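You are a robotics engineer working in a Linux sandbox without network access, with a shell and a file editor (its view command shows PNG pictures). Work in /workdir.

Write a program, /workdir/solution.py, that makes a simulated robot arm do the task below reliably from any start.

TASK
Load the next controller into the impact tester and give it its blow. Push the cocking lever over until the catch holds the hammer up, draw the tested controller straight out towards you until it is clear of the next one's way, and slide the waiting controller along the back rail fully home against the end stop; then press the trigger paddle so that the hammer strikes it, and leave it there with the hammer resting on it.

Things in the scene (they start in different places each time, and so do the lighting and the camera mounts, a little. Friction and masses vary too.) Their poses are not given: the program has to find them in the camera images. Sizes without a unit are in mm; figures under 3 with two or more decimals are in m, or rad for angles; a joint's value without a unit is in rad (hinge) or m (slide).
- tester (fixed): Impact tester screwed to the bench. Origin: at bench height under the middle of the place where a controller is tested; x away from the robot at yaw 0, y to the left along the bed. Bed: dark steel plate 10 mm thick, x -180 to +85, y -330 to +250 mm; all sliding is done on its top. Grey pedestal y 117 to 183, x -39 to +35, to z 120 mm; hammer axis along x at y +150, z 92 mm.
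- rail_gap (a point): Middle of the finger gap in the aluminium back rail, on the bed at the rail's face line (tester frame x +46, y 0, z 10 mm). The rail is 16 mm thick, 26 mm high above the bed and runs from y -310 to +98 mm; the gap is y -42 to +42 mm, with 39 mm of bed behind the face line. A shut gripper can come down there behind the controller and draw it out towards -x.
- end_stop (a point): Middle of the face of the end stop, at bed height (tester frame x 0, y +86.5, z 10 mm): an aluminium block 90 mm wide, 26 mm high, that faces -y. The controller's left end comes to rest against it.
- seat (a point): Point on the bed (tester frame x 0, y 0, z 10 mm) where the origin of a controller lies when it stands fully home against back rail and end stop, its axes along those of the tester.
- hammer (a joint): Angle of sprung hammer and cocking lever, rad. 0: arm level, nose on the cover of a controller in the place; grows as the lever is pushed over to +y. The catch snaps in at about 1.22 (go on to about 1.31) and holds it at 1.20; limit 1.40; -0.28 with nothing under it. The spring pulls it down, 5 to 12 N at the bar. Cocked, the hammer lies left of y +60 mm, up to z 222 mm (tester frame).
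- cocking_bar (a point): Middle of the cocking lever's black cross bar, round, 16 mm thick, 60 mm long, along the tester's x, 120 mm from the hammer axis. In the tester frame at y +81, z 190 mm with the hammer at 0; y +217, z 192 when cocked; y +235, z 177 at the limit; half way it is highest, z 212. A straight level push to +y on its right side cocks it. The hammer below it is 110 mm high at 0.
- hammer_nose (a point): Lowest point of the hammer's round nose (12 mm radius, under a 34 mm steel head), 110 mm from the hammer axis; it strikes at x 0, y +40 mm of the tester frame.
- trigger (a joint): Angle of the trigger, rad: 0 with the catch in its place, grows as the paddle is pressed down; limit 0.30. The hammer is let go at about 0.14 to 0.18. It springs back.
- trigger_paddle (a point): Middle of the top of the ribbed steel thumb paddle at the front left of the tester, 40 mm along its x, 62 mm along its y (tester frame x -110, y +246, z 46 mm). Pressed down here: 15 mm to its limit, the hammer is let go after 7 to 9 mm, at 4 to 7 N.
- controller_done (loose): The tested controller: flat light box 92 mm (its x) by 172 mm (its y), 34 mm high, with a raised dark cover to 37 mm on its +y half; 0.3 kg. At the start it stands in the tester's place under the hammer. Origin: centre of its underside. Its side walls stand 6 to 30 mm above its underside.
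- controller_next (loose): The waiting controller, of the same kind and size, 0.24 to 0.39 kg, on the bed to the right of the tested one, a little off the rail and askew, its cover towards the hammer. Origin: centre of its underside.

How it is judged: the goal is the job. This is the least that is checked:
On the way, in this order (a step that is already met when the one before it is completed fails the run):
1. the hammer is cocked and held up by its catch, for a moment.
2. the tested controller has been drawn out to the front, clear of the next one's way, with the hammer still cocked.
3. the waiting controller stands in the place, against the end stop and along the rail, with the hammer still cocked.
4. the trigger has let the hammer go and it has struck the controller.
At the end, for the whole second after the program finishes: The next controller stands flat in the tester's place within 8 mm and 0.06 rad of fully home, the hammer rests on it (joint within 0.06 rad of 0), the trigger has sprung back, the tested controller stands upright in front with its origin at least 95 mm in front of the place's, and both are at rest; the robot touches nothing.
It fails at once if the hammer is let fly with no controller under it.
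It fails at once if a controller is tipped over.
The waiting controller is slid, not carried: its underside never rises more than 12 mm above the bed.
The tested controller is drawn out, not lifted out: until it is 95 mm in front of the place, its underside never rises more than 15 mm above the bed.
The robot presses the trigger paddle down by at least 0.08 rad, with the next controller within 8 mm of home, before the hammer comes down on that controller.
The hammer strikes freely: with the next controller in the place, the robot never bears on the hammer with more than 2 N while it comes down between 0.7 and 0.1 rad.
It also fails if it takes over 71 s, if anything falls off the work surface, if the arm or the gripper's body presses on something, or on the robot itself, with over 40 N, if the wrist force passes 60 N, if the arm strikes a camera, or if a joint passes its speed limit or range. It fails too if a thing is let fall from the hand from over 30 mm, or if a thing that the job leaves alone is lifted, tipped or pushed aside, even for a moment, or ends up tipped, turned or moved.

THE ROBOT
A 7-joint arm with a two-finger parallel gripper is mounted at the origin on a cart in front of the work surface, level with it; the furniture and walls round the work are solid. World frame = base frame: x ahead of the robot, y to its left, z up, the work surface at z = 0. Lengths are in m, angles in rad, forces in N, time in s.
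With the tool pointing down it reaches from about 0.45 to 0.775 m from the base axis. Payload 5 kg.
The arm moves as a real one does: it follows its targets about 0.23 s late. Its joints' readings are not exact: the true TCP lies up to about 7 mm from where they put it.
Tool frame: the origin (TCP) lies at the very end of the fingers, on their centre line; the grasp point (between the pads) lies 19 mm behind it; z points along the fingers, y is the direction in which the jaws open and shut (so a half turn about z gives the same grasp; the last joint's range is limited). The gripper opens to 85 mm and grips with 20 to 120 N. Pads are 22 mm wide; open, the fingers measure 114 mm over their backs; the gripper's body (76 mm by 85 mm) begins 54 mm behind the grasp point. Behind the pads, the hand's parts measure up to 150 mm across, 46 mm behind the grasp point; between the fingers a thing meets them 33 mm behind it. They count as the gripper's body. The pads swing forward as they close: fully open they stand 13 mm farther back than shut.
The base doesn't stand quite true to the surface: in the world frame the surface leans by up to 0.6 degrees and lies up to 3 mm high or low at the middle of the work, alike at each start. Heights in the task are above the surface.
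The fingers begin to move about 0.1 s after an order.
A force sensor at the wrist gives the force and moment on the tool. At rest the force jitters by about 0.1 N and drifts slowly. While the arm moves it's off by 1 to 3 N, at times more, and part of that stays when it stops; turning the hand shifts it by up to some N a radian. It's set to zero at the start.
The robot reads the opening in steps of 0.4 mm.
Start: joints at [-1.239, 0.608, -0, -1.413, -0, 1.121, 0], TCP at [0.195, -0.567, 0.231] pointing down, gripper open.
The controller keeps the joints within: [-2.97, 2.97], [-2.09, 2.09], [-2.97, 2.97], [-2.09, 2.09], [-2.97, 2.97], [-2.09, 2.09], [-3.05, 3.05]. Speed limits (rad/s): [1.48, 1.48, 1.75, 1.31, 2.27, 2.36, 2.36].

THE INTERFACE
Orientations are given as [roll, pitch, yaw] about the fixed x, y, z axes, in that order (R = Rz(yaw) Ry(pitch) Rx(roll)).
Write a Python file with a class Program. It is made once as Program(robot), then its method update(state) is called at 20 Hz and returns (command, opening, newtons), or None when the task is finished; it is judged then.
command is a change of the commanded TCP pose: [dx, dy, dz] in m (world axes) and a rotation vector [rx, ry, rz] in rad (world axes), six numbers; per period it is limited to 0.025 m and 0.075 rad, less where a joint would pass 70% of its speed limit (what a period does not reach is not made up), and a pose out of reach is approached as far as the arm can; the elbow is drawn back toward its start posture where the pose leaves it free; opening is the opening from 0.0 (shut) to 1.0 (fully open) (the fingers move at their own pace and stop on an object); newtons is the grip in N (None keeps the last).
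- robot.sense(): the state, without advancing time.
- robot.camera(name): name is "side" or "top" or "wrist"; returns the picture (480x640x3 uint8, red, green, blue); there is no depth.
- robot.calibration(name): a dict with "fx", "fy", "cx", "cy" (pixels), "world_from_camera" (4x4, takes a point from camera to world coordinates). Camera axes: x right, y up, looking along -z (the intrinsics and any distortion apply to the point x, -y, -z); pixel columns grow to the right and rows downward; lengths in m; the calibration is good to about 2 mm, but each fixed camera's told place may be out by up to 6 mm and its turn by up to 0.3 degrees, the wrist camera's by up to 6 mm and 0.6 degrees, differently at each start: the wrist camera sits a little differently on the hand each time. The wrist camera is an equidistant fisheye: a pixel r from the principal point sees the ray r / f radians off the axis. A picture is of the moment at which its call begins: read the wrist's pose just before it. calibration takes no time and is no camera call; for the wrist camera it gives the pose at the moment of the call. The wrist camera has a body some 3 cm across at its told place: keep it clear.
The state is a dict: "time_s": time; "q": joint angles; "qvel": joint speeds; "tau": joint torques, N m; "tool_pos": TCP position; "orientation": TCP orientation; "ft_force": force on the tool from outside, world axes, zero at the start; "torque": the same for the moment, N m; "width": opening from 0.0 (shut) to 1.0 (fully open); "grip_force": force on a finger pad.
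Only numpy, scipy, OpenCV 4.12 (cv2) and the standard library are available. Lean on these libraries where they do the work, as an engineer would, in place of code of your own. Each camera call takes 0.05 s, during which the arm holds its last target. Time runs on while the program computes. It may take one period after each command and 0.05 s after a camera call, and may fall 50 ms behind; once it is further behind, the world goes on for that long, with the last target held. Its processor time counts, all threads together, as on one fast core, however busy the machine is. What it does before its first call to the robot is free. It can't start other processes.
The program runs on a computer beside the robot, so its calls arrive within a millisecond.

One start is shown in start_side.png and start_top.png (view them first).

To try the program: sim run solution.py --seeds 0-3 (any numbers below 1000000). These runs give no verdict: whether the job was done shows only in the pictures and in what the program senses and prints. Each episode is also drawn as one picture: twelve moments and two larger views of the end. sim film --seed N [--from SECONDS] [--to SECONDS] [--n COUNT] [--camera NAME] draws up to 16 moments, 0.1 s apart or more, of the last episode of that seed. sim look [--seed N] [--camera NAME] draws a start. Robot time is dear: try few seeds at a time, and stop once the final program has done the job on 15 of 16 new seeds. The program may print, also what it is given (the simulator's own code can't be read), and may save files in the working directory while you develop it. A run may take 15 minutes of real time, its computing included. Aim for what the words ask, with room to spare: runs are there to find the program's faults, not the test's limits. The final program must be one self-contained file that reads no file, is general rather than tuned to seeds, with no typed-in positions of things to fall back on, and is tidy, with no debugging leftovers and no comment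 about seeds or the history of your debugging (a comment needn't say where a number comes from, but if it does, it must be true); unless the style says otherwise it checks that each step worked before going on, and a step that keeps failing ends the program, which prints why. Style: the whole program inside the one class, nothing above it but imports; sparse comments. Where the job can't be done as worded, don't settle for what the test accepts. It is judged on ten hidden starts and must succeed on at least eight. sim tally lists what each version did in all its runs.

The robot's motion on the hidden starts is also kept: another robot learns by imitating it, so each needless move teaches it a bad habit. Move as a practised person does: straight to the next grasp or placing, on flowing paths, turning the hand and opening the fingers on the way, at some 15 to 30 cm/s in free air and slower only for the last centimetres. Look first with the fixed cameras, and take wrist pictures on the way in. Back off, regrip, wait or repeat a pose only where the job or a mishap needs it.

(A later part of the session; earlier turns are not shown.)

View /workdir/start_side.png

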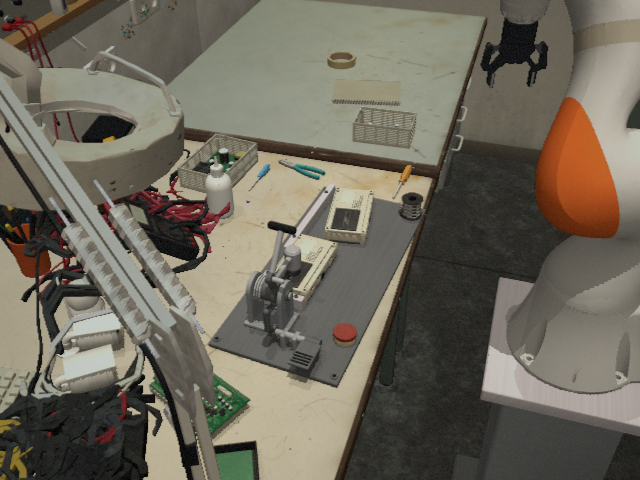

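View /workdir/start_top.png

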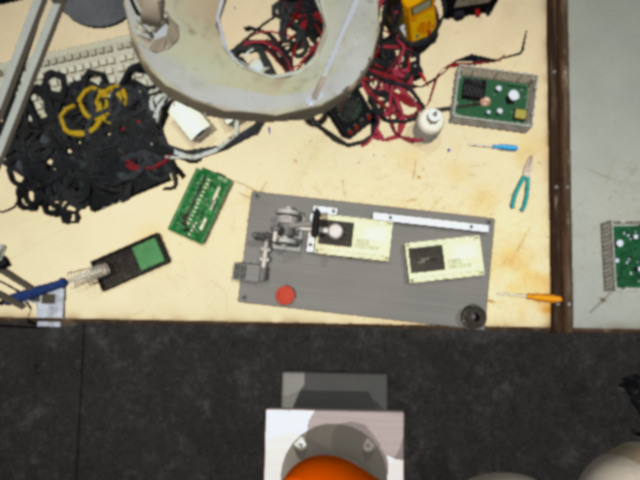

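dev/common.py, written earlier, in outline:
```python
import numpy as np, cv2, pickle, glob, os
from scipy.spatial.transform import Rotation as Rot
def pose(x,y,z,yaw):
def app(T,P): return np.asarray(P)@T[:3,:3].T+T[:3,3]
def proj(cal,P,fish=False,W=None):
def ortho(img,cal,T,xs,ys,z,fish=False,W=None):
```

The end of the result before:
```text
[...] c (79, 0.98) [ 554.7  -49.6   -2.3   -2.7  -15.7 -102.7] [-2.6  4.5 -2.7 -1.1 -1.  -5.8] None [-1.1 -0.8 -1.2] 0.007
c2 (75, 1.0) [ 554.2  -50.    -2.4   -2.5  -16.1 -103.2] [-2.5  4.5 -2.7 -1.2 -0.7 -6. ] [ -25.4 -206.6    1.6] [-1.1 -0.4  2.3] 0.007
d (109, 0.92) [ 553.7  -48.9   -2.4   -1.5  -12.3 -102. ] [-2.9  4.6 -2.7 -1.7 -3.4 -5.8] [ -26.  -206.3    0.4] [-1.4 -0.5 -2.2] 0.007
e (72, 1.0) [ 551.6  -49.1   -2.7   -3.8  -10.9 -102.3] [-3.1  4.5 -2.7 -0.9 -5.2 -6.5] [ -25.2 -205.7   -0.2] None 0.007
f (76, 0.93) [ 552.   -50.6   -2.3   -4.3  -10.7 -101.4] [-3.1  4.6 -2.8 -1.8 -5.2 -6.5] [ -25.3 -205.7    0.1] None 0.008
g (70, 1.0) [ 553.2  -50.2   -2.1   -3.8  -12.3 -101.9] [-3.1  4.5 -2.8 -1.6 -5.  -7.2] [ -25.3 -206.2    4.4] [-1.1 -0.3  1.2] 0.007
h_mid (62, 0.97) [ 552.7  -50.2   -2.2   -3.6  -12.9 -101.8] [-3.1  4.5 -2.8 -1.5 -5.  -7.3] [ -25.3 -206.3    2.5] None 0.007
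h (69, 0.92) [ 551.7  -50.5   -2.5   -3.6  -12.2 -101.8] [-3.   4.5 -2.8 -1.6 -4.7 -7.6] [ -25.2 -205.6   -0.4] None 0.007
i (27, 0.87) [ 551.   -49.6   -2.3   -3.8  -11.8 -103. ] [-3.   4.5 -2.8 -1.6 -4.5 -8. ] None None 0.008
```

```bash
cd /workdir; cat > dev/head_part.py <<'E'
import cv2
import numpy as np
from scipy.linalg import block_diag
from scipy.ndimage import gaussian_filter1d
from scipy.spatial.transform import Rotation


class Program:
    """Cocks the impact tester, changes the controller and fires.

    Waypoints are (x, y, z, hand yaw, speed) in the tester's frame. At hand yaw 0 the jaws
    open along the tester's x and the wrist camera is on the side away from the hammer.
    """

    PERIOD = 0.05
    ACCELERATION = 0.7
    FAST = 0.26
    TRIES = 3

    BED = 0.010
    HALF_WIDTH, HALF_LENGTH = 0.046, 0.086
    COVER = (-0.025, 0.0327, 0.0015, 0.0805)
    PADDLE = (-0.110, 0.246, 0.046)

    PAD_LAYERS = (0.0424, 0.0451, 0.0499)  # open pad: face, back of rubber, back of metal
    PAD_HALF_WIDTH = 0.011
    FINGER_THICKNESS = 0.0135
    STRADDLE, SPREAD = 0.36, 0.58  # openings: round the lever's rod, across a controller's end

    PUSH_HEIGHT = BED + 0.009
    DRAWN_X = -0.125

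    def __init__(self, robot):
        cv2.setNumThreads(1)
        self.build_models()
        self.robot = robot
        self.state = robot.sense()
        self.target = np.r_[self.state["tool_pos"], self.state["orientation"][2]]
        self.commanded = self.target.copy()
        self.opening = 1.0
        self.tare = np.zeros(3)
        self.sightings = 0
        self.steps = self.job()

    def update(self, state):
        self.state = state
        try:
            next(self.steps)
        except StopIteration:
            return None
        except RuntimeError as reason:
            print(f"Stopped: {reason}")
            return None
        change = self.target - self.commanded
        change /= max(1, np.linalg.norm(change[:3]) / 0.018, abs(change[3]) / 0.06)
        self.commanded += change
        return [*change[:3], 0, 0, change[3]], self.opening, 40

    # ------------------------------------------------------------------ the job

    def job(self):
        if not any(self.survey() for _ in range(self.TRIES)):
            raise RuntimeError("the tester and the waiting controller were not found")
        if not any(self.calibrate_wrist() for _ in range(self.TRIES)):
            raise RuntimeError("the wrist camera does not see the finger pads")
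        yield from self.cock()
        yield from self.draw_out()
        for _ in range(self.TRIES):
            yield from self.slide_home()
            if (yield from self.go_to_trigger()):
                break
        else:
            raise RuntimeError("the waiting controller does not come fully home")
        yield from self.fire()

    def at_bar(self, angle, speed):
        """Waypoint at which the pads' sides bear on the cocking bar at a hammer angle."""
        lean = angle - np.arctan2(0.069, 0.098)
        return (0, 0.150 + 0.120 * np.sin(lean) - 0.008 - self.PAD_HALF_WIDTH,
                0.092 + 0.120 * np.cos(lean) - 0.018, 0, speed)

    def cock(self):
        def ready():
            self.zero_force()
            return self.sightings > 0

        self.opening = self.STRADDLE
        _, y, z, _, _ = self.at_bar(0, 0)
        path = [(-0.06, -0.17, 0.195, 0, self.FAST), (-0.02, -0.09, 0.182, 0, self.FAST),
                (0, -0.02, z, 0, self.FAST), (0, y - 0.030, z, 0, 0.2),
                (0, y - 0.006, z, 0, 0.15), (0, y + 0.008, z + 0.002, 0, 0.07)]
        path += [self.at_bar(angle, 0.14) for angle in np.arange(0.25, 1.2, 0.15)]
        on_way = {0: self.watch, 1: self.watch, 2: self.watch, 3: ready}
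        for attempt in range(self.TRIES):
            path.append(self.at_bar(1.31 + 0.03 * attempt, 0.06))
            yield from self.follow(path, on_way)
            if not self.sightings:
                raise RuntimeError("the wrist camera did not find the tester")
            yield from self.settle(0.0015)
            load = -self.force()[1]
            if self.here()[1] < self.at_bar(1.15, 0)[1] or load < 2.5:
                raise RuntimeError("the cocking lever was missed or is blocked")
            # Eased back a little, the lever leaves the fingers only if the catch has it.
            yield from self.follow([self.at_bar(1.08, 0.1)])
            yield from self.settle(0.008)
            if -self.force()[1] < load / 2:
                return
            path, on_way = [], {}
        yield from self.follow([self.at_bar(angle, 0.1) for angle in np.arange(1.0, -0.3, -0.2)])
        raise RuntimeError("the catch does not hold the hammer")

    def draw_out(self):
        def ready():
            self.look()
            self.zero_force()

        self.opening = 0.0
        low, behind = self.PUSH_HEIGHT, self.HALF_WIDTH + self.FINGER_THICKNESS
        gap, end = behind + 0.011, behind + self.DRAWN_X
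        path = [(0.015, self.here()[1] - 0.008, 0.255, 0, self.FAST),
                (gap, 0, 0.245, 0, self.FAST), (gap, 0, 0.12, 0, self.FAST),
                (gap, 0, 0.05, 0, self.FAST), (gap, 0, low, 0, 0.12),
                (behind - 0.005, 0, low, 0, 0.06), (end, 0, low, 0, 0.15)]
        on_way = {2: ready}
        for _ in range(self.TRIES):
            if not (yield from self.follow(path, on_way)):
                raise RuntimeError("the hand met resistance while drawing the controller out")
            yield from self.settle(0.003)
            drawn = self.see_controller(self.frame((self.DRAWN_X, 0, self.BED)), (36, 18, 8, 3))
            if drawn is None:
                drawn = self.find_controller_from_top(self.picture("top"), (-0.22, 0.09, -0.13, 0.13))
            if drawn is None:
                raise RuntimeError("the tested controller was lost from sight")
            x, y, skew = drawn[0, 3], drawn[1, 3], self.heading(drawn)
            if x < -0.110 and abs(skew) < 0.15:
                return
            # Push again, nearer to the end that lags.
            side = y - np.clip(0.2 * skew, -0.025, 0.025)
            back = x + behind + 0.015
            path = [(back, self.here()[1], low, 0, 0.1), (back, side, low, 0, 0.1),
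                    (end, side, low, 0, 0.08)]
            on_way = {}
        raise RuntimeError("the tested controller does not come clear")

    def at_end(self, x, y, skew, speed, standoff=0.0, height=PUSH_HEIGHT):
        """Waypoint with both fingers on a controller's right end, whose middle is at x, y."""
        end = self.frame((x, y, height), (0, 0, skew))
        return (*self.apply(end, (-0.005, -self.PAD_HALF_WIDTH - standoff, 0)), skew, speed)

    def slide_home(self):
        """One stroke on the right end that steers the controller to the rail and along it."""
        self.opening = self.SPREAD
        length = 2 * self.HALF_LENGTH
        x, y, _ = self.apply(self.waiting, (0, -self.HALF_LENGTH, 0))
        skew = self.heading(self.waiting)
        start = self.here()
        path = [(start[0] + 0.006, start[1] - 0.004, 0.085, 0, self.FAST),
                self.at_end(x, y, skew, self.FAST, 0.012, 0.085),
                self.at_end(x, y, skew, 0.2, 0.012, 0.05),
                self.at_end(x, y, skew, 0.12, 0.012), self.at_end(x, y, skew, 0.06, -0.003)]
        path.insert(1, tuple(np.mean(path[:2], axis=0)))
        # The nose comes over first and stays just off the rail until it is past the finger gap.
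        # The tail is aimed a little into the rail; the fingers slip by that much.
        travel = -self.HALF_LENGTH - y
        for s in np.arange(0.02, travel - 0.02, 0.02):
            nose = np.interp(s, (0, 0.10), (x - length * np.sin(skew), -0.002))
            tail = np.interp(s, (0, 0.13), (x, 0.0015))
            path.append(self.at_end(tail, y + s, np.arcsin((tail - nose) / length), 0.12))
        path.append(self.at_end(0.003, -self.HALF_LENGTH - 0.006, 0.005, 0.08))
        seating = self.at_end(0.004, -self.HALF_LENGTH + 0.006, 0, 0.02)
        on_way = {1: self.watch, 2: self.zero_force}
        yield from self.follow(path + [seating], on_way, limit=7)
        y = self.here()[1] + self.PAD_HALF_WIDTH + self.HALF_LENGTH
        self.waiting = self.frame((0, y, self.BED))

    def is_home(self):
        return (np.linalg.norm(self.waiting[:2, 3]) < 0.005
                and abs(self.heading(self.waiting)) < 0.035)

    def go_to_trigger(self):
        """Heads for the paddle and presses it, unless a look on the way shows the controller off."""
        def check():
            self.watch()
            return self.is_home()

        self.opening = 0.0
        start = self.here()
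        x, y, z = self.PADDLE
        path = [(start[0], start[1] - 0.010, start[2] + 0.004, 0, 0.08),
                (start[0] - 0.005, start[1] - 0.010, 0.095, 0, self.FAST),
                (x + 0.010, 0, 0.10, 0, self.FAST), (x + 0.005, 0.06, 0.10, 0, self.FAST),
                (x, y, 0.09, 0, self.FAST), (x, y, z + 0.006, 0, 0.12), (x, y, z - 0.012, 0, 0.035)]
        yield from self.follow(path, {2: self.watch, 3: check, 4: self.zero_force}, limit=14)
        return self.is_home()

    def fire(self):
        x, y, z = self.PADDLE
        for attempt in range(self.TRIES):
            if attempt:
                yield from self.follow([(x, y, z + 0.004, 0, 0.12),
                                        (x, y, z - 0.012 - 0.003 * attempt, 0, 0.025)], limit=14)
            yield from self.settle(0.001, limit=14)
            yield from self.follow([(x, y, z + 0.045, 0, 0.2)])
            yield from self.settle(0.005)
            if self.hammer_is_down():
                return
        raise RuntimeError("the trigger does not let the hammer go")

    # ------------------------------------------------------------------ motion

    def here(self):
        return self.apply(np.linalg.inv(self.tester), self.state["tool_pos"])

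    def force(self):
        return (self.state["ft_force"] - self.tare) @ self.tester[:3, :3]

    def zero_force(self):
        self.tare = np.array(self.state["ft_force"])

    def to_world(self, tester, pose):
        return np.r_[self.apply(tester, pose[:3]), pose[3] + self.heading(tester) - np.pi / 2]

    def plan(self, waypoints):
        """Poses, one a period, on a path with rounded corners, and the waypoints passed by then."""
        start = np.r_[self.apply(np.linalg.inv(self.tester), self.commanded[:3]),
                      self.commanded[3] - self.heading(self.tester) + np.pi / 2]
        rows = np.array(waypoints, float)
        knots = np.c_[np.vstack([start, rows[:, :4]]), np.arange(len(rows) + 1)]
        lengths = np.linalg.norm(np.diff(knots[:, :3], axis=0), axis=1) + 1e-9
        u = np.linspace(0, 1, 25)[:, None]
        curve = [knots[:1]]
        for i in range(1, len(rows)):
            cut = min(lengths[i - 1] / 2, lengths[i] / 2, 0.06)
            enter = knots[i] + (knots[i - 1] - knots[i]) * cut / lengths[i - 1]
            leave = knots[i] + (knots[i + 1] - knots[i]) * cut / lengths[i]
            curve.append((1 - u) ** 2 * enter + 2 * u * (1 - u) * knots[i] + u ** 2 * leave)
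        curve = np.vstack(curve + [knots[-1:]])
        along = np.r_[0, np.cumsum(np.linalg.norm(np.diff(curve[:, :3], axis=0), axis=1) + 1e-9)]
        s, ds = np.linspace(0, along[-1], max(5, int(along[-1] / 0.001)), retstep=True)
        curve = np.stack([np.interp(s, along, column) for column in curve.T], axis=1)

        bend = np.linalg.norm(np.gradient(np.gradient(curve[:, :3], ds, axis=0), ds, axis=0), axis=1)
        leg = np.minimum(curve[:, 4].astype(int), len(rows) - 1)
        square = np.minimum(rows[leg, 4] ** 2, self.ACCELERATION / (bend + 1e-9))
        square[[0, -1]] = 0
        ramp = 2 * self.ACCELERATION * s
        square = np.minimum(np.minimum.accumulate(square - ramp) + ramp,
                            np.minimum.accumulate((square + ramp)[::-1])[::-1] - ramp)
        speed = np.sqrt(np.maximum(square, 1e-8))
        times = np.r_[0, np.cumsum(2 * ds / (speed[1:] + speed[:-1]))]
        ticks = np.arange(1, np.ceil(times[-1] / self.PERIOD) + 1) * self.PERIOD
        curve = np.stack([np.interp(ticks, times, column) for column in curve.T], axis=1)
        return curve[:, :4], curve[:, 4]

    def resisted(self, limit):
        """Stops where the hand is if the force on it passes the limit."""
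        if np.linalg.norm(self.force()) < limit:
            return False
        self.target[:3] = self.state["tool_pos"]
        return True

    def follow(self, waypoints, on_way=None, limit=24):
        """Runs a path; False if cut short by force, or by an action on the way that says False."""
        pending = dict(on_way or {})
        slack = np.zeros(4)
        for pose, passed in zip(*self.plan(waypoints)):
            before = self.tester
            for index in [i for i in pending if i + 1 <= passed]:
                if pending.pop(index)() is False:
                    return False
            # A better pose of the tester is blended in over a few periods.
            goal = self.to_world(self.tester, pose)
            slack = 0.75 * (slack + self.to_world(before, pose) - goal)
            self.target = goal + slack
            if self.resisted(limit):
                yield
                return False
            yield
        self.target = goal
        return True

    def settle(self, tolerance, limit=24):
        """Lets the arm catch up with its target."""
        for _ in range(12):
            if np.linalg.norm(self.state["tool_pos"] - self.target[:3]) < tolerance:
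                return
            stopped = self.resisted(limit)
            yield
            if stopped:
                return

E
cat > dev/tail_part.py <<'E'

    def see_controller(self, guess, reaches):
        sight = self.look()
        return sight and self.fit_controller(*sight, guess, reaches)

    def watch(self):
        """Takes a wrist picture of the tester and the waiting controller."""
        seen = self.see_controller(self.waiting, (12, 6, 3))
        if seen is not None:
            self.waiting = seen

    def hammer_is_down(self):
        self.picture("top")
        self.picture("side")
        return True
E
cat > dev/log_part.py <<'E'


import pickle, os, time
Base = Program
class Rec:
    def __init__(s, r): s.r=r; s.shots=[]
    def sense(s): return s.r.sense()
    def calibration(s,n): return s.r.calibration(n)
    def camera(s,n):
        st=s.r.sense(); c=s.r.calibration(n); im=s.r.camera(n); s.shots.append((n,st,c,im)); return im
class Program(Base):
    def __init__(s, robot):
        s.log=[]; s.notes=[]; super().__init__(Rec(robot))
    def note(s,*a): s.notes.append('%.2f '%s.state['time_s']+' '.join(str(x) for x in a))
    def p6(s,T): return np.r_[T[:3,3]*1e3,Rotation.from_matrix(T[:3,:3]).as_rotvec()*1e3].round(1)
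    def fit(s,view,edges,*a):
        r=super().fit(view,edges,*a); s.last=(r[2],round(r[3],2)); return r
    def look(s):
        r=super().look(); s.note('look',s.last,s.p6(s.tester),'at',(s.here()*1e3).round()); return r
    def fit_controller(s,*a):
        r=super().fit_controller(*a); s.note('   ctrl',s.last,None if r is None else s.p6(r)[[0,1,5]]); return r
    def follow(s,*a,**k):
        r=yield from super().follow(*a,**k); s.note('follow',r,(s.here()*1e3).round(1),s.force().round(1)); return r
    def settle(s,*a,**k):
        yield from super().settle(*a,**k); s.note('settle',(s.here()*1e3).round(1),s.force().round(1))
    def update(s,st):
        r=super().update(st)
        if hasattr(s,'tester'):
            s.log.append(np.r_[st['time_s'],s.here()*1e3,s.apply(np.linalg.inv(s.tester),s.commanded[:3])*1e3,s.force(),st['width'],st['orientation'][2]-s.heading(s.tester)+np.pi/2,np.linalg.norm(st['qvel'])])
        if r is None:
            np.set_printoptions(suppress=True,linewidth=200)
            s.picture('side'); v=s.picture('top')
            s.note('final top: next, done'); s.find_controller_from_top(v,(-0.07,0.09,-0.13,0.13)); s.find_controller_from_top(v,(-0.22,-0.05,-0.13,0.13))
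            name='r%04d'%int(abs(s.tester_from_top[1,3]*1e5+s.tester_from_top[0,3]*1e6)%10000)
            pickle.dump(dict(log=np.array(s.log),shots=s.robot.shots,notes=s.notes,top=s.tester_from_top,tester=s.tester,mount=s.mount),open('/workdir/data/%s.pkl'%name,'wb'))
            open('/workdir/data/%s.txt'%name,'w').write('\n'.join(s.notes)+'\n'); print(name)
        return r
E
cat > dev/mk.sh <<'E'
cd /workdir; cat dev/head_part.py dev/vision_part.py dev/tail_part.py > solution.py; (cat solution.py dev/log_part.py; echo "np.set_printoptions(suppress=True,linewidth=200)") > dev/logged.py
E
sh dev/mk.sh; sim run dev/logged.py --seeds 1; cat $(ls -t data/r*.txt | head -1)
```

```text
seed 1: ran (5.45 s)
  peaks (forces smoothed over 0.04 s; joint_speed as a share of its limit): {'wrist_N': 26.27, 'joint_speed': 0.33}
  printed:
    Stopped: the cocking lever was missed or is blocked
    r6789
seed 1 drawn, picture: /workdir/pics/film_13_1.png
1 run
0.00    ctrl (82, 0.98) [ -24.6 -228.1  157.1]
2.20 look (83, 0.98) [548.9  18.5  -1.5  -2.1   0.1  89.9] at [-117. -220.  202.]
2.20    ctrl (95, 1.0) [ -25.8 -226.9  163.7]
2.65 look (94, 0.94) [550.   18.2  -3.2  -3.9  -4.1  89.4] at [ -53. -145.  193.]
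2.65    ctrl (103, 0.89) [ -25.8 -226.9  161.2]
3.00 look (76, 1.0) [550.8  18.6  -3.4  -3.5  -6.2  89.6] at [-19. -78. 182.]
3.00    ctrl (91, 1.0) [ -25.6 -227.6  163.9]
4.00 follow False [  0.3  71.1 178.3] [ -2.9 -18.5  19.1]
4.05 settle [  0.5  74.8 179.9] [ -0.9 -10.2  15.4]
4.05 final top: next, done
4.05    ctrl (29, 0.31) None
4.05    ctrl (6, 0.05) None
```

```bash
cd /workdir; cat > dev/lg.py <<'E'
from common import *
import sys
d=pickle.load(open('data/%s.pkl'%sys.argv[1],'rb'));L=d['log']
np.set_printoptions(precision=2,floatmode='fixed')
print(L[(L[:,0]>=float(sys.argv[2]))&(L[:,0]<=float(sys.argv[3]))][::int(sys.argv[4]) if len(sys.argv)>4 else 1])
E
python3 dev/lg.py r6789 3.3 5; sim film --seed 1 --from 3.5 --to 4.3 --n 4 --camera side;  python3 -c "
import pickle,cv2
d=pickle.load(open('data/r6789.pkl','rb'));im=d['shots'][-2][3];cv2.imwrite('pics/t.png',cv2.resize(im[130:370,180:420],None,fx=4,fy=4,interpolation=cv2.INTER_CUBIC)[...,::-1])"
```

View /workdir/pics/t.png

View /workdir/pics/film_13_1.png

```text
[[  3.30  -3.23 -20.29 174.20  -0.10  30.30 172.21   0.00   0.00   0.00   0.36   0.00   0.49]
 [  3.35  -2.10 -10.81 173.59  -0.08  37.81 172.19  -0.44  -0.63   0.03   0.36   0.00   0.50]
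 [  3.40  -1.28  -1.32 173.16  -0.06  45.20 172.17   0.41  -0.03   0.49   0.36   0.00   0.48]
 [  3.45  -0.69   7.92 172.86  -0.04  51.23 172.19   0.08   0.83   0.71   0.36   0.00   0.46]
 [  3.50  -0.32  16.76 172.64  -0.03  55.50 172.37  -0.15   0.77  -0.05   0.36   0.00   0.44]
 [  3.55  -0.09  25.07 172.50  -0.02  58.99 172.66   0.07   1.01  -0.02   0.36   0.00   0.41]
 [  3.60   0.05  32.75 172.41  -0.02  62.47 173.07   0.09   0.77  -0.59   0.36   0.00   0.37]
 [  3.65   0.10  39.52 172.40  -0.01  65.91 173.71  -0.06   0.93  -0.46   0.36   0.00   0.33]
 [  3.70   0.14  45.42 172.48  -0.01  69.26 174.71  -0.07   0.46  -0.29   0.36   0.00   0.29]
 [  3.75   0.14  50.58 172.66  -0.01  72.94 176.31   0.88   0.66   0.11   0.36   0.00   0.25]
 [  3.80   0.13  55.22 172.98  -0.01  77.81 179.28   0.51   0.39   0.14   0.36   0.00   0.23]
 [  3.85   0.11  59.46 173.52  -0.00  83.67 183.01   0.32   0.52  -0.21   0.36   0.00   0.22]
 [  3.90   0.08  63.57 174.40  -0.00  89.92 186.16  -0.49   0.17  -0.23   0.36   0.00   0.23]
 [  3.95   0.19  67.19 176.04   0.14  73.47 178.84  -3.60 -21.42  19.80   0.36  -0.00   0.25]
 [  4.00   0.34  71.13 178.28   0.34  71.13 178.28  -2.92 -18.48  19.06   0.36  -0.00   0.25]
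 [  4.05   0.54  74.79 179.88   0.34  71.13 178.28  -0.94 -10.20  15.37   0.36  -0.00   0.10]]
picture: /workdir/pics/part_0_1.png
```

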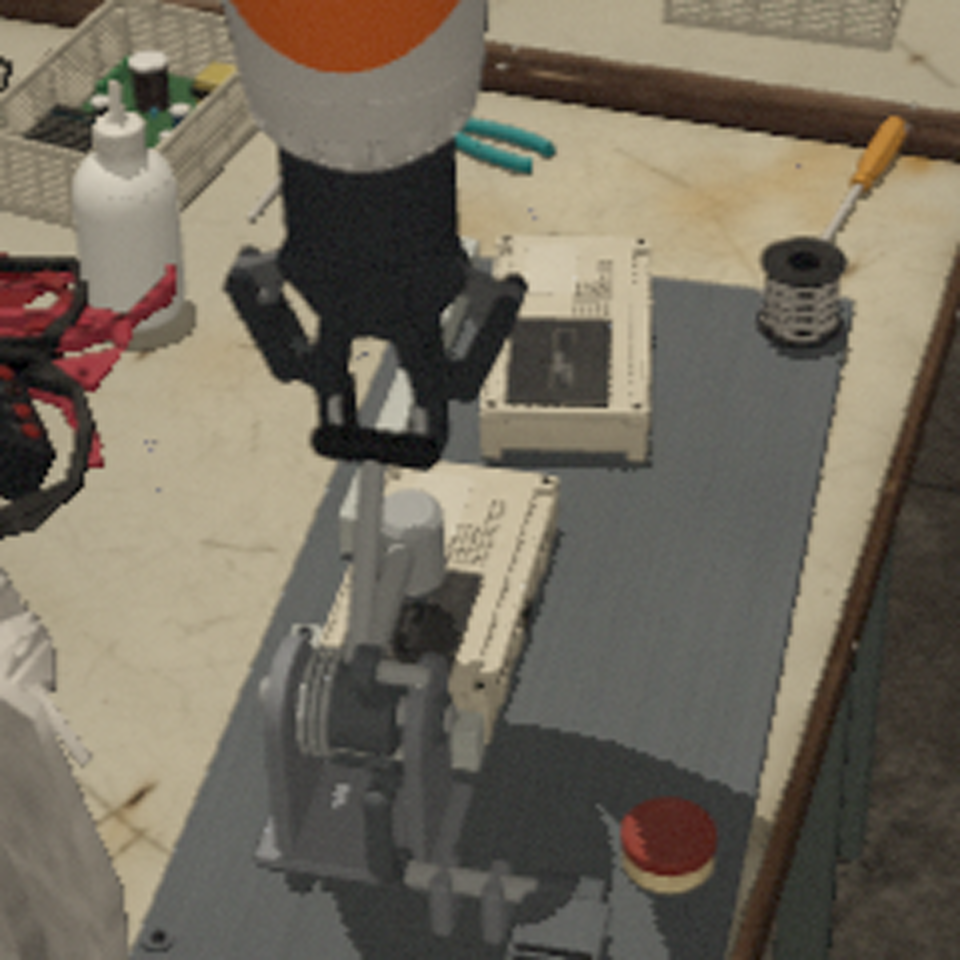

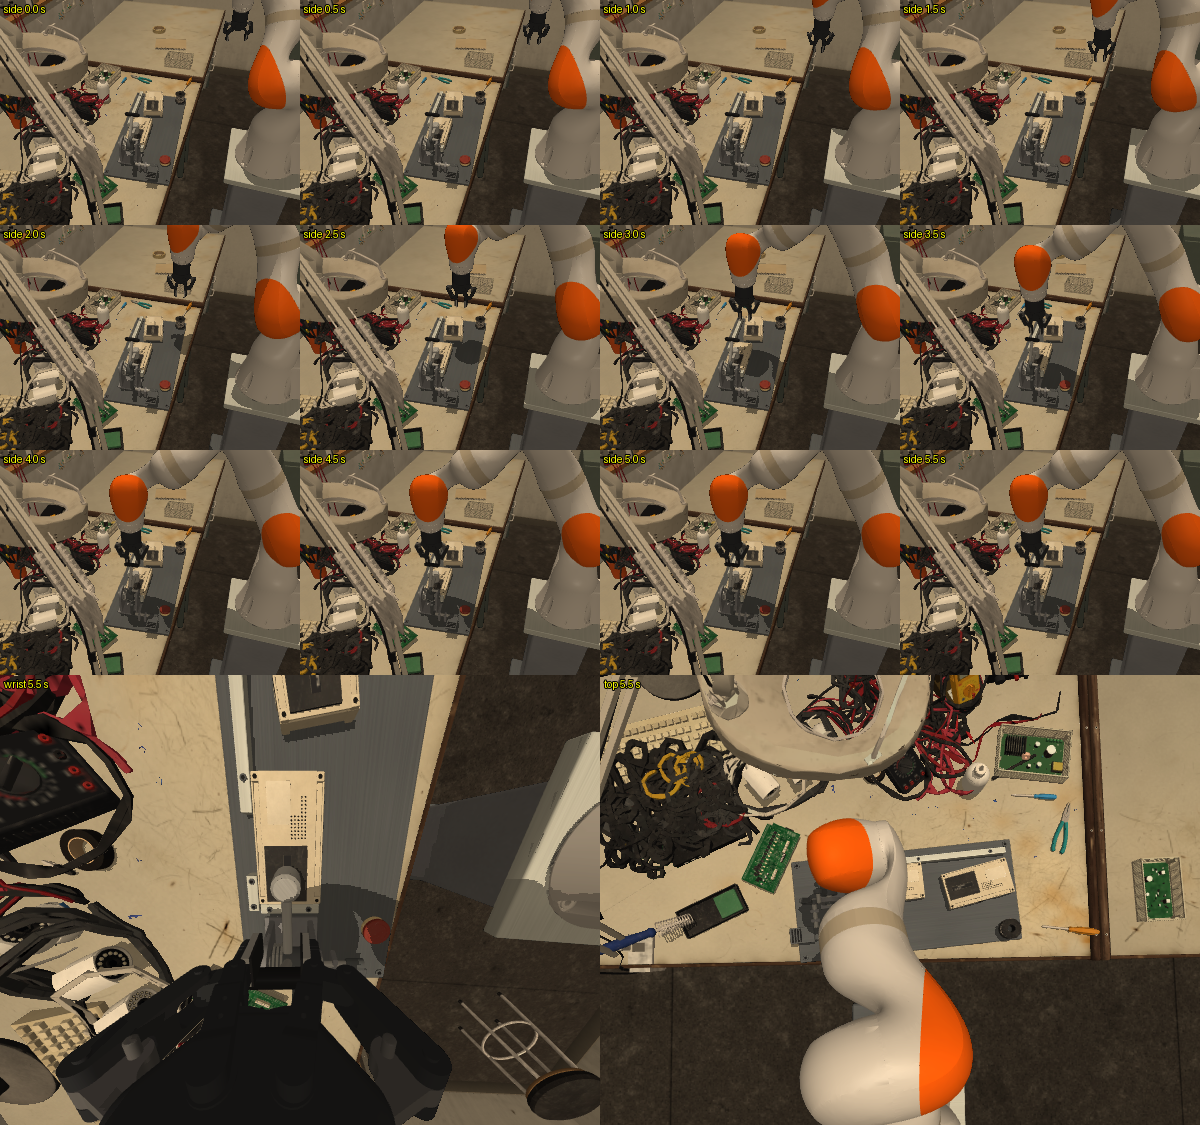

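```bash
cd /workdir; python3 - <<'E'
p='dev/head_part.py';s=open(p).read()
s=s.replace('''        """Waypoint at which the pads' sides bear on the cocking bar at a hammer angle."""
        lean = angle - np.arctan2(0.069, 0.098)
''','''        """Waypoint at which the pads' sides bear on the cocking bar at a hammer angle."""
        lean = angle - np.arctan2(0.069, 0.098)
        # The fingers rise faster than the bar, so that friction lifts it and does not wedge it.
        overlap = np.interp(angle, (0, 0.7, 1.3), (0.027, 0.015, 0.017))
''').replace("np.cos(lean) - 0.018, 0","np.cos(lean) - overlap, 0")
a=s.index("        path = [(-0.06, -0.17");b=s.index("        on_way = {0: self.watch, 1")
s=s[:a]+'''        path = [(-0.06, -0.19, 0.175, 0, self.FAST), (-0.02, -0.11, 0.16, 0, self.FAST),
                (0, -0.04, z - 0.018, 0, self.FAST), (0, y - 0.028, z - 0.026, 0, 0.2),
                (0, y - 0.006, z - 0.006, 0, 0.12), (0, y + 0.008, z + 0.007, 0, 0.07)]
        path += [self.at_bar(angle, 0.14) for angle in np.arange(0.25, 1.2, 0.15)]
'''+s[b:]
open(p,'w').write(s)
E
sh dev/mk.sh; sim run dev/logged.py --seeds 1; cat $(ls -t data/r*.txt | head -1); python3 dev/lg.py r6789 3.3 30 2
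```

```text
seed 1: ran (11.8 s)
  peaks (forces smoothed over 0.04 s; joint_speed as a share of its limit): {'wrist_N': 9.57, 'joint_speed': 0.37}
  printed:
    Stopped: the tested controller was lost from sight
    r6789
seed 1 drawn, picture: /workdir/pics/film_14_1.png
1 run
0.00    ctrl (82, 0.98) [ -24.6 -228.1  157.1]
2.15 look (70, 0.97) [548.7  18.2  -1.7  -2.3   0.6  89.8] at [-118. -238.  185.]
2.15    ctrl (70, 0.99) [ -25.9 -226.6  163.7]
2.60 look (86, 0.93) [549.7  18.1  -3.2  -3.7  -3.8  89.5] at [ -53. -164.  173.]
2.60    ctrl (108, 0.93) [ -25.8 -226.8  162. ]
2.95 look (75, 1.0) [550.4  18.6  -3.3  -3.1  -6.3  89.9] at [-19. -99. 159.]
2.95    ctrl (95, 1.0) [ -25.6 -227.5  163.9]
5.35 follow True [  0.3 199.4 172.9] [ 0.7 -5.5  4.9]
5.65 settle [  0.3 206.8 167.9] [ 1.  -5.1  5.1]
6.10 follow True [  0.1 194.2 176.5] [-0.6  0.4  0.2]
6.20 settle [  0.1 189.6 179.7] [-0.5  0.5  0.3]
8.10 look (88, 0.99) [551.5  17.7  -3.3  -2.7  -8.9  88.8] at [ 70.   3. 183.]
10.05 follow True [-48.   -0.1  18.9] [ 1.   0.4 -0.1]
10.30 settle [-62.8  -0.   19. ] [ 0.9 -0.1 -1.7]
10.30 look (16, 0.4) [551.5  17.7  -3.3  -2.7  -8.9  88.8] at [-63.  -0.  19.]
10.30    ctrl (16, 0.17) None
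10.30 final top: next, done
10.30    ctrl (33, 0.35) None
10.30    ctrl (14, 0.12) None
[[  3.30  -2.38 -31.10 145.42  -0.06  20.63 138.65  -1.15  -0.69  -0.37   0.36  -0.00   0.50]
 [  3.40  -0.82 -11.82 142.71  -0.03  33.99 140.42   0.00   0.00   0.00   0.36  -0.00   0.50]
 [  3.50  -0.12   6.54 140.88  -0.02  44.23 146.54  -0.53   1.14  -0.98   0.36   0.00   0.44]
 [  3.60   0.08  22.06 141.40  -0.01  52.87 154.38  -0.30   0.67  -1.78   0.36   0.00   0.36]
 [  3.70   0.15  34.70 144.96  -0.01  58.48 159.52  -0.51   0.42  -1.12   0.36   0.00   0.32]
 [  3.80   0.20  44.82 150.26  -0.00  63.62 164.27   0.16   0.66  -0.23   0.36   0.00   0.27]
 [  3.90   0.17  52.61 155.59  -0.00  68.96 168.79  -0.87   0.66  -0.27   0.36   0.00   0.22]
 [  4.00   0.13  59.02 160.62  -0.00  76.82 174.35  -0.50   0.61  -0.47   0.36   0.00   0.20]
 [  4.10   0.08  65.06 165.49  -0.00  88.85 181.36  -0.08  -3.30  -3.75   0.36  -0.00   0.21]
 [  4.20   0.09  72.47 170.90  -0.00 101.55 187.24   0.25  -3.83  -3.66   0.36  -0.00   0.27]
 [  4.30   0.15  82.26 176.90  -0.00 114.80 191.75   0.46  -3.53  -3.95   0.36  -0.00   0.32]
 [  4.40   0.17  93.58 182.66  -0.00 128.45 194.79  -0.13  -3.77  -3.33   0.36  -0.00   0.34]
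 [  4.50   0.20 105.97 187.63  -0.00 142.39 195.79   0.14  -3.88  -3.72   0.36  -0.00   0.35]
 [  4.60   0.23 119.01 191.37  -0.00 156.19 193.56   0.69  -5.09  -4.60   0.36  -0.00   0.36]
 [  4.70   0.28 132.48 193.27  -0.00 169.57 189.47   0.94  -6.24  -5.24   0.36  -0.00   0.35]
 [  4.80   0.42 146.07 193.08  -0.00 182.39 183.87  -0.18  -5.90   5.32   0.36  -0.00   0.35]
 [  4.90   0.59 159.54 190.83  -0.00 191.63 178.68  -0.07  -6.36   6.90   0.36  -0.00   0.35]
 [  5.00   0.60 172.21 186.80  -0.00 196.72 175.33   0.03  -6.18   6.59   0.36  -0.00   0.32]
 [  5.10   0.51 182.62 182.41  -0.00 201.57 171.80   1.03  -4.72   5.21   0.36  -0.00   0.25]
 [  5.20   0.43 190.44 178.43  -0.00 206.34 168.27   0.77  -5.24   5.46   0.36  -0.00   0.20]
 [  5.30   0.35 196.65 174.65  -0.00 207.99 167.05   0.54  -5.60   5.43   0.36  -0.00   0.17]
 [  5.40   0.31 201.66 171.34   0.00 207.99 167.05   0.82  -5.34   4.85   0.36  -0.00   0.13]
 [  5.50   0.28 204.77 169.22   0.00 207.99 167.05   1.15  -5.39   5.00   0.36  -0.00   0.07]
 [  5.60   0.29 206.31 168.16   0.00 207.99 167.05   0.99  -4.88   5.19   0.36  -0.00   0.04]
 [  5.70   0.30 207.04 167.67   0.00 205.09 169.05   1.18  -5.15   5.27   0.36  -0.00   0.03]
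 [  5.80   0.25 206.99 167.70  -0.00 197.40 174.35   1.31  -4.68   4.97   0.36  -0.00   0.04]
 [  5.90   0.25 204.78 169.17   0.00 189.30 179.93   1.39  -4.54   3.79   0.36  -0.00   0.11]
 [  6.00   0.20 199.77 172.46   0.00 185.33 182.66  -0.44  -1.54  -1.16   0.36  -0.00   0.18]
 [  6.10   0.08 194.21 176.54  -0.00 184.98 182.91  -0.57   0.43   0.23   0.36  -0.00   0.17]
 [  6.20   0.11 189.62 179.70   0.19 184.93 183.83  -0.55   0.46   0.35   0.36  -0.00   0.11]
 [  6.30   0.09 187.12 181.50   1.61 184.62 190.63  -0.32   0.17  -0.49   0.36  -0.00   0.06]
 [  6.40   0.29 185.87 183.67   4.46 183.98 204.33  -0.58   0.54  -0.73   0.20  -0.00   0.10]
 [  6.50   1.29 185.08 188.95   8.50 182.92 223.51  -0.50   0.03  -1.54   0.03  -0.00   0.22]
 [  6.60   3.48 184.40 199.17  12.81 178.53 238.62  -0.59   0.61  -1.60   0.00  -0.00   0.37]
 [  6.70   6.79 183.13 213.22  17.55 169.50 248.34  -1.46  -0.28   0.08   0.00   0.00   0.43]
 [  6.80  10.72 179.71 227.29  22.75 155.77 252.83  -0.83   1.53  -0.71   0.00   0.00   0.42]
 [  6.90  15.10 172.91 238.66  28.70 136.79 252.53  -0.54   1.18   0.28   0.00   0.00   0.38]
 [  7.00  20.00 161.94 245.98  36.13 112.49 251.19  -0.82   1.39   0.51   0.00   0.00   0.39]
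 [  7.10  25.73 146.16 249.38  43.71  87.66 249.83  -0.97   1.71   0.48   0.00   0.00   0.48]
 [  7.20  32.41 126.11 250.30  51.04  63.67 248.51  -1.15   1.28  -0.28   0.00   0.00   0.55]
 [  7.30  39.61 103.62 249.99  56.71  45.12 246.70  -0.61  -0.36  -0.65   0.00   0.00   0.59]
 [  7.40  46.62  81.06 249.09  61.29  30.13 242.09  -0.28  -0.52   0.07   0.00  -0.00   0.56]
 [  7.50  52.78  60.75 247.29  65.02  17.93 234.29  -0.18  -0.49   0.96   0.00  -0.00   0.48]
 [  7.60  57.95  43.43 243.71  67.79   8.88 223.37  -0.26  -0.05   0.20   0.00  -0.00   0.41]
 [  7.70  62.17  29.13 237.60  69.58   2.99 209.35  -0.32  -0.69   0.75   0.00  -0.00   0.36]
 [  7.80  65.53  17.86 228.59  70.43   0.24 192.12  -0.80  -0.44   1.50   0.00  -0.00   0.33]
 [  7.90  67.94   9.73 216.59  70.50   0.00 171.30  -0.45  -0.25   0.83   0.00  -0.00   0.34]
 [  8.00  69.47   4.69 201.52  70.50   0.00 145.52  -0.67   0.27   1.12   0.00  -0.00   0.40]
 [  8.10  69.86   3.21 182.55  69.92   0.81 119.39   0.00   0.00   0.00   0.00   0.00   0.49]
 [  8.25  70.18   1.67 151.69  70.17   0.46  93.45  -0.29   0.13  -0.96   0.00   0.00   0.44]
 [  8.35  70.53   1.14 131.55  70.32   0.26  70.20  -0.10   0.22  -0.66   0.00   0.00   0.50]
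 [  8.45  70.83   0.71 109.09  70.40   0.14  53.90   1.12   0.18  -1.58   0.00   0.00   0.52]
 [  8.55  70.86   0.46  87.12  70.44   0.08  41.85   0.32   0.63  -1.84   0.00   0.00   0.47]
 [  8.65  70.78   0.28  68.47  70.47   0.05  29.87   0.22   0.21  -2.03   0.00   0.00   0.38]
 [  8.75  70.74   0.16  53.08  68.93   0.03  21.52   0.78   0.00  -1.55   0.00   0.00   0.32]
 [  8.85  70.56   0.10  40.03  63.67   0.01  19.05   0.96  -0.21  -1.72   0.00   0.00   0.27]
 [  8.95  68.88   0.05  30.04  57.68   0.01  19.00   0.53   0.19  -2.45   0.00   0.00   0.20]
 [  9.05  65.50   0.04  24.21  51.68   0.00  19.00   1.20   0.03  -2.01   0.00   0.00   0.21]
 [  9.15  60.81   0.02  21.34  43.13   0.00  19.00   0.98   0.12  -1.20   0.00   0.00   0.23]
 [  9.25  55.23   0.00  20.04  28.80   0.00  19.00   2.59   0.31  -0.51  -0.00   0.00   0.29]
 [  9.35  47.26  -0.02  19.46  13.80   0.00  19.00   1.89  -0.30  -0.47  -0.00  -0.00   0.42]
 [  9.45  36.17  -0.03  19.18  -1.20   0.00  19.00   1.54   0.42  -0.50  -0.00   0.00   0.53]
 [  9.55  23.10  -0.05  19.04 -16.20   0.00  19.00   1.94   0.51  -0.31  -0.00  -0.00   0.58]
 [  9.65   8.97  -0.04  18.97 -31.20   0.00  19.00   1.65  -0.33  -0.60  -0.00  -0.00   0.59]
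 [  9.75  -5.64  -0.08  18.95 -46.20   0.00  19.00   1.37   0.14   0.06  -0.00  -0.00   0.59]
 [  9.85 -20.47  -0.07  18.93 -59.04   0.00  19.00   1.22  -0.04  -0.13  -0.00  -0.00   0.59]
 [  9.95 -35.22  -0.08  18.91 -64.83   0.00  19.00   0.78   0.07  -0.88  -0.00  -0.00   0.55]
 [ 10.05 -48.05  -0.08  18.93 -65.50   0.00  19.00   0.98   0.39  -0.06  -0.00  -0.00   0.42]
 [ 10.15 -56.77  -0.05  18.96 -65.50   0.00  19.00   0.30   0.02  -0.89  -0.00  -0.00   0.24]
 [ 10.25 -61.45  -0.04  18.98 -65.50   0.00  19.00   0.54  -0.04  -1.65  -0.00  -0.00   0.12]]
```

```bash
cd /workdir; cat > dev/sh.py <<'E'
from common import *
import sys
d=pickle.load(open('data/%s.pkl'%sys.argv[1],'rb'))
I=[]
for k in map(int,sys.argv[2:]):
    n,st,c,im=d['shots'][k]; im=im.copy(); cv2.putText(im,'%d %s %.2f'%(k,n,st['time_s']),(10,30),0,.8,(255,0,0),2); I.append(im)
while len(I)%2: I.append(0*im)
cv2.imwrite('pics/t.png',np.vstack([np.hstack(I[i:i+2]) for i in range(0,len(I),2)])[...,::-1])
E
python3 dev/sh.py r6789 -5 -4 -2 -1
```

View /workdir/pics/t.png

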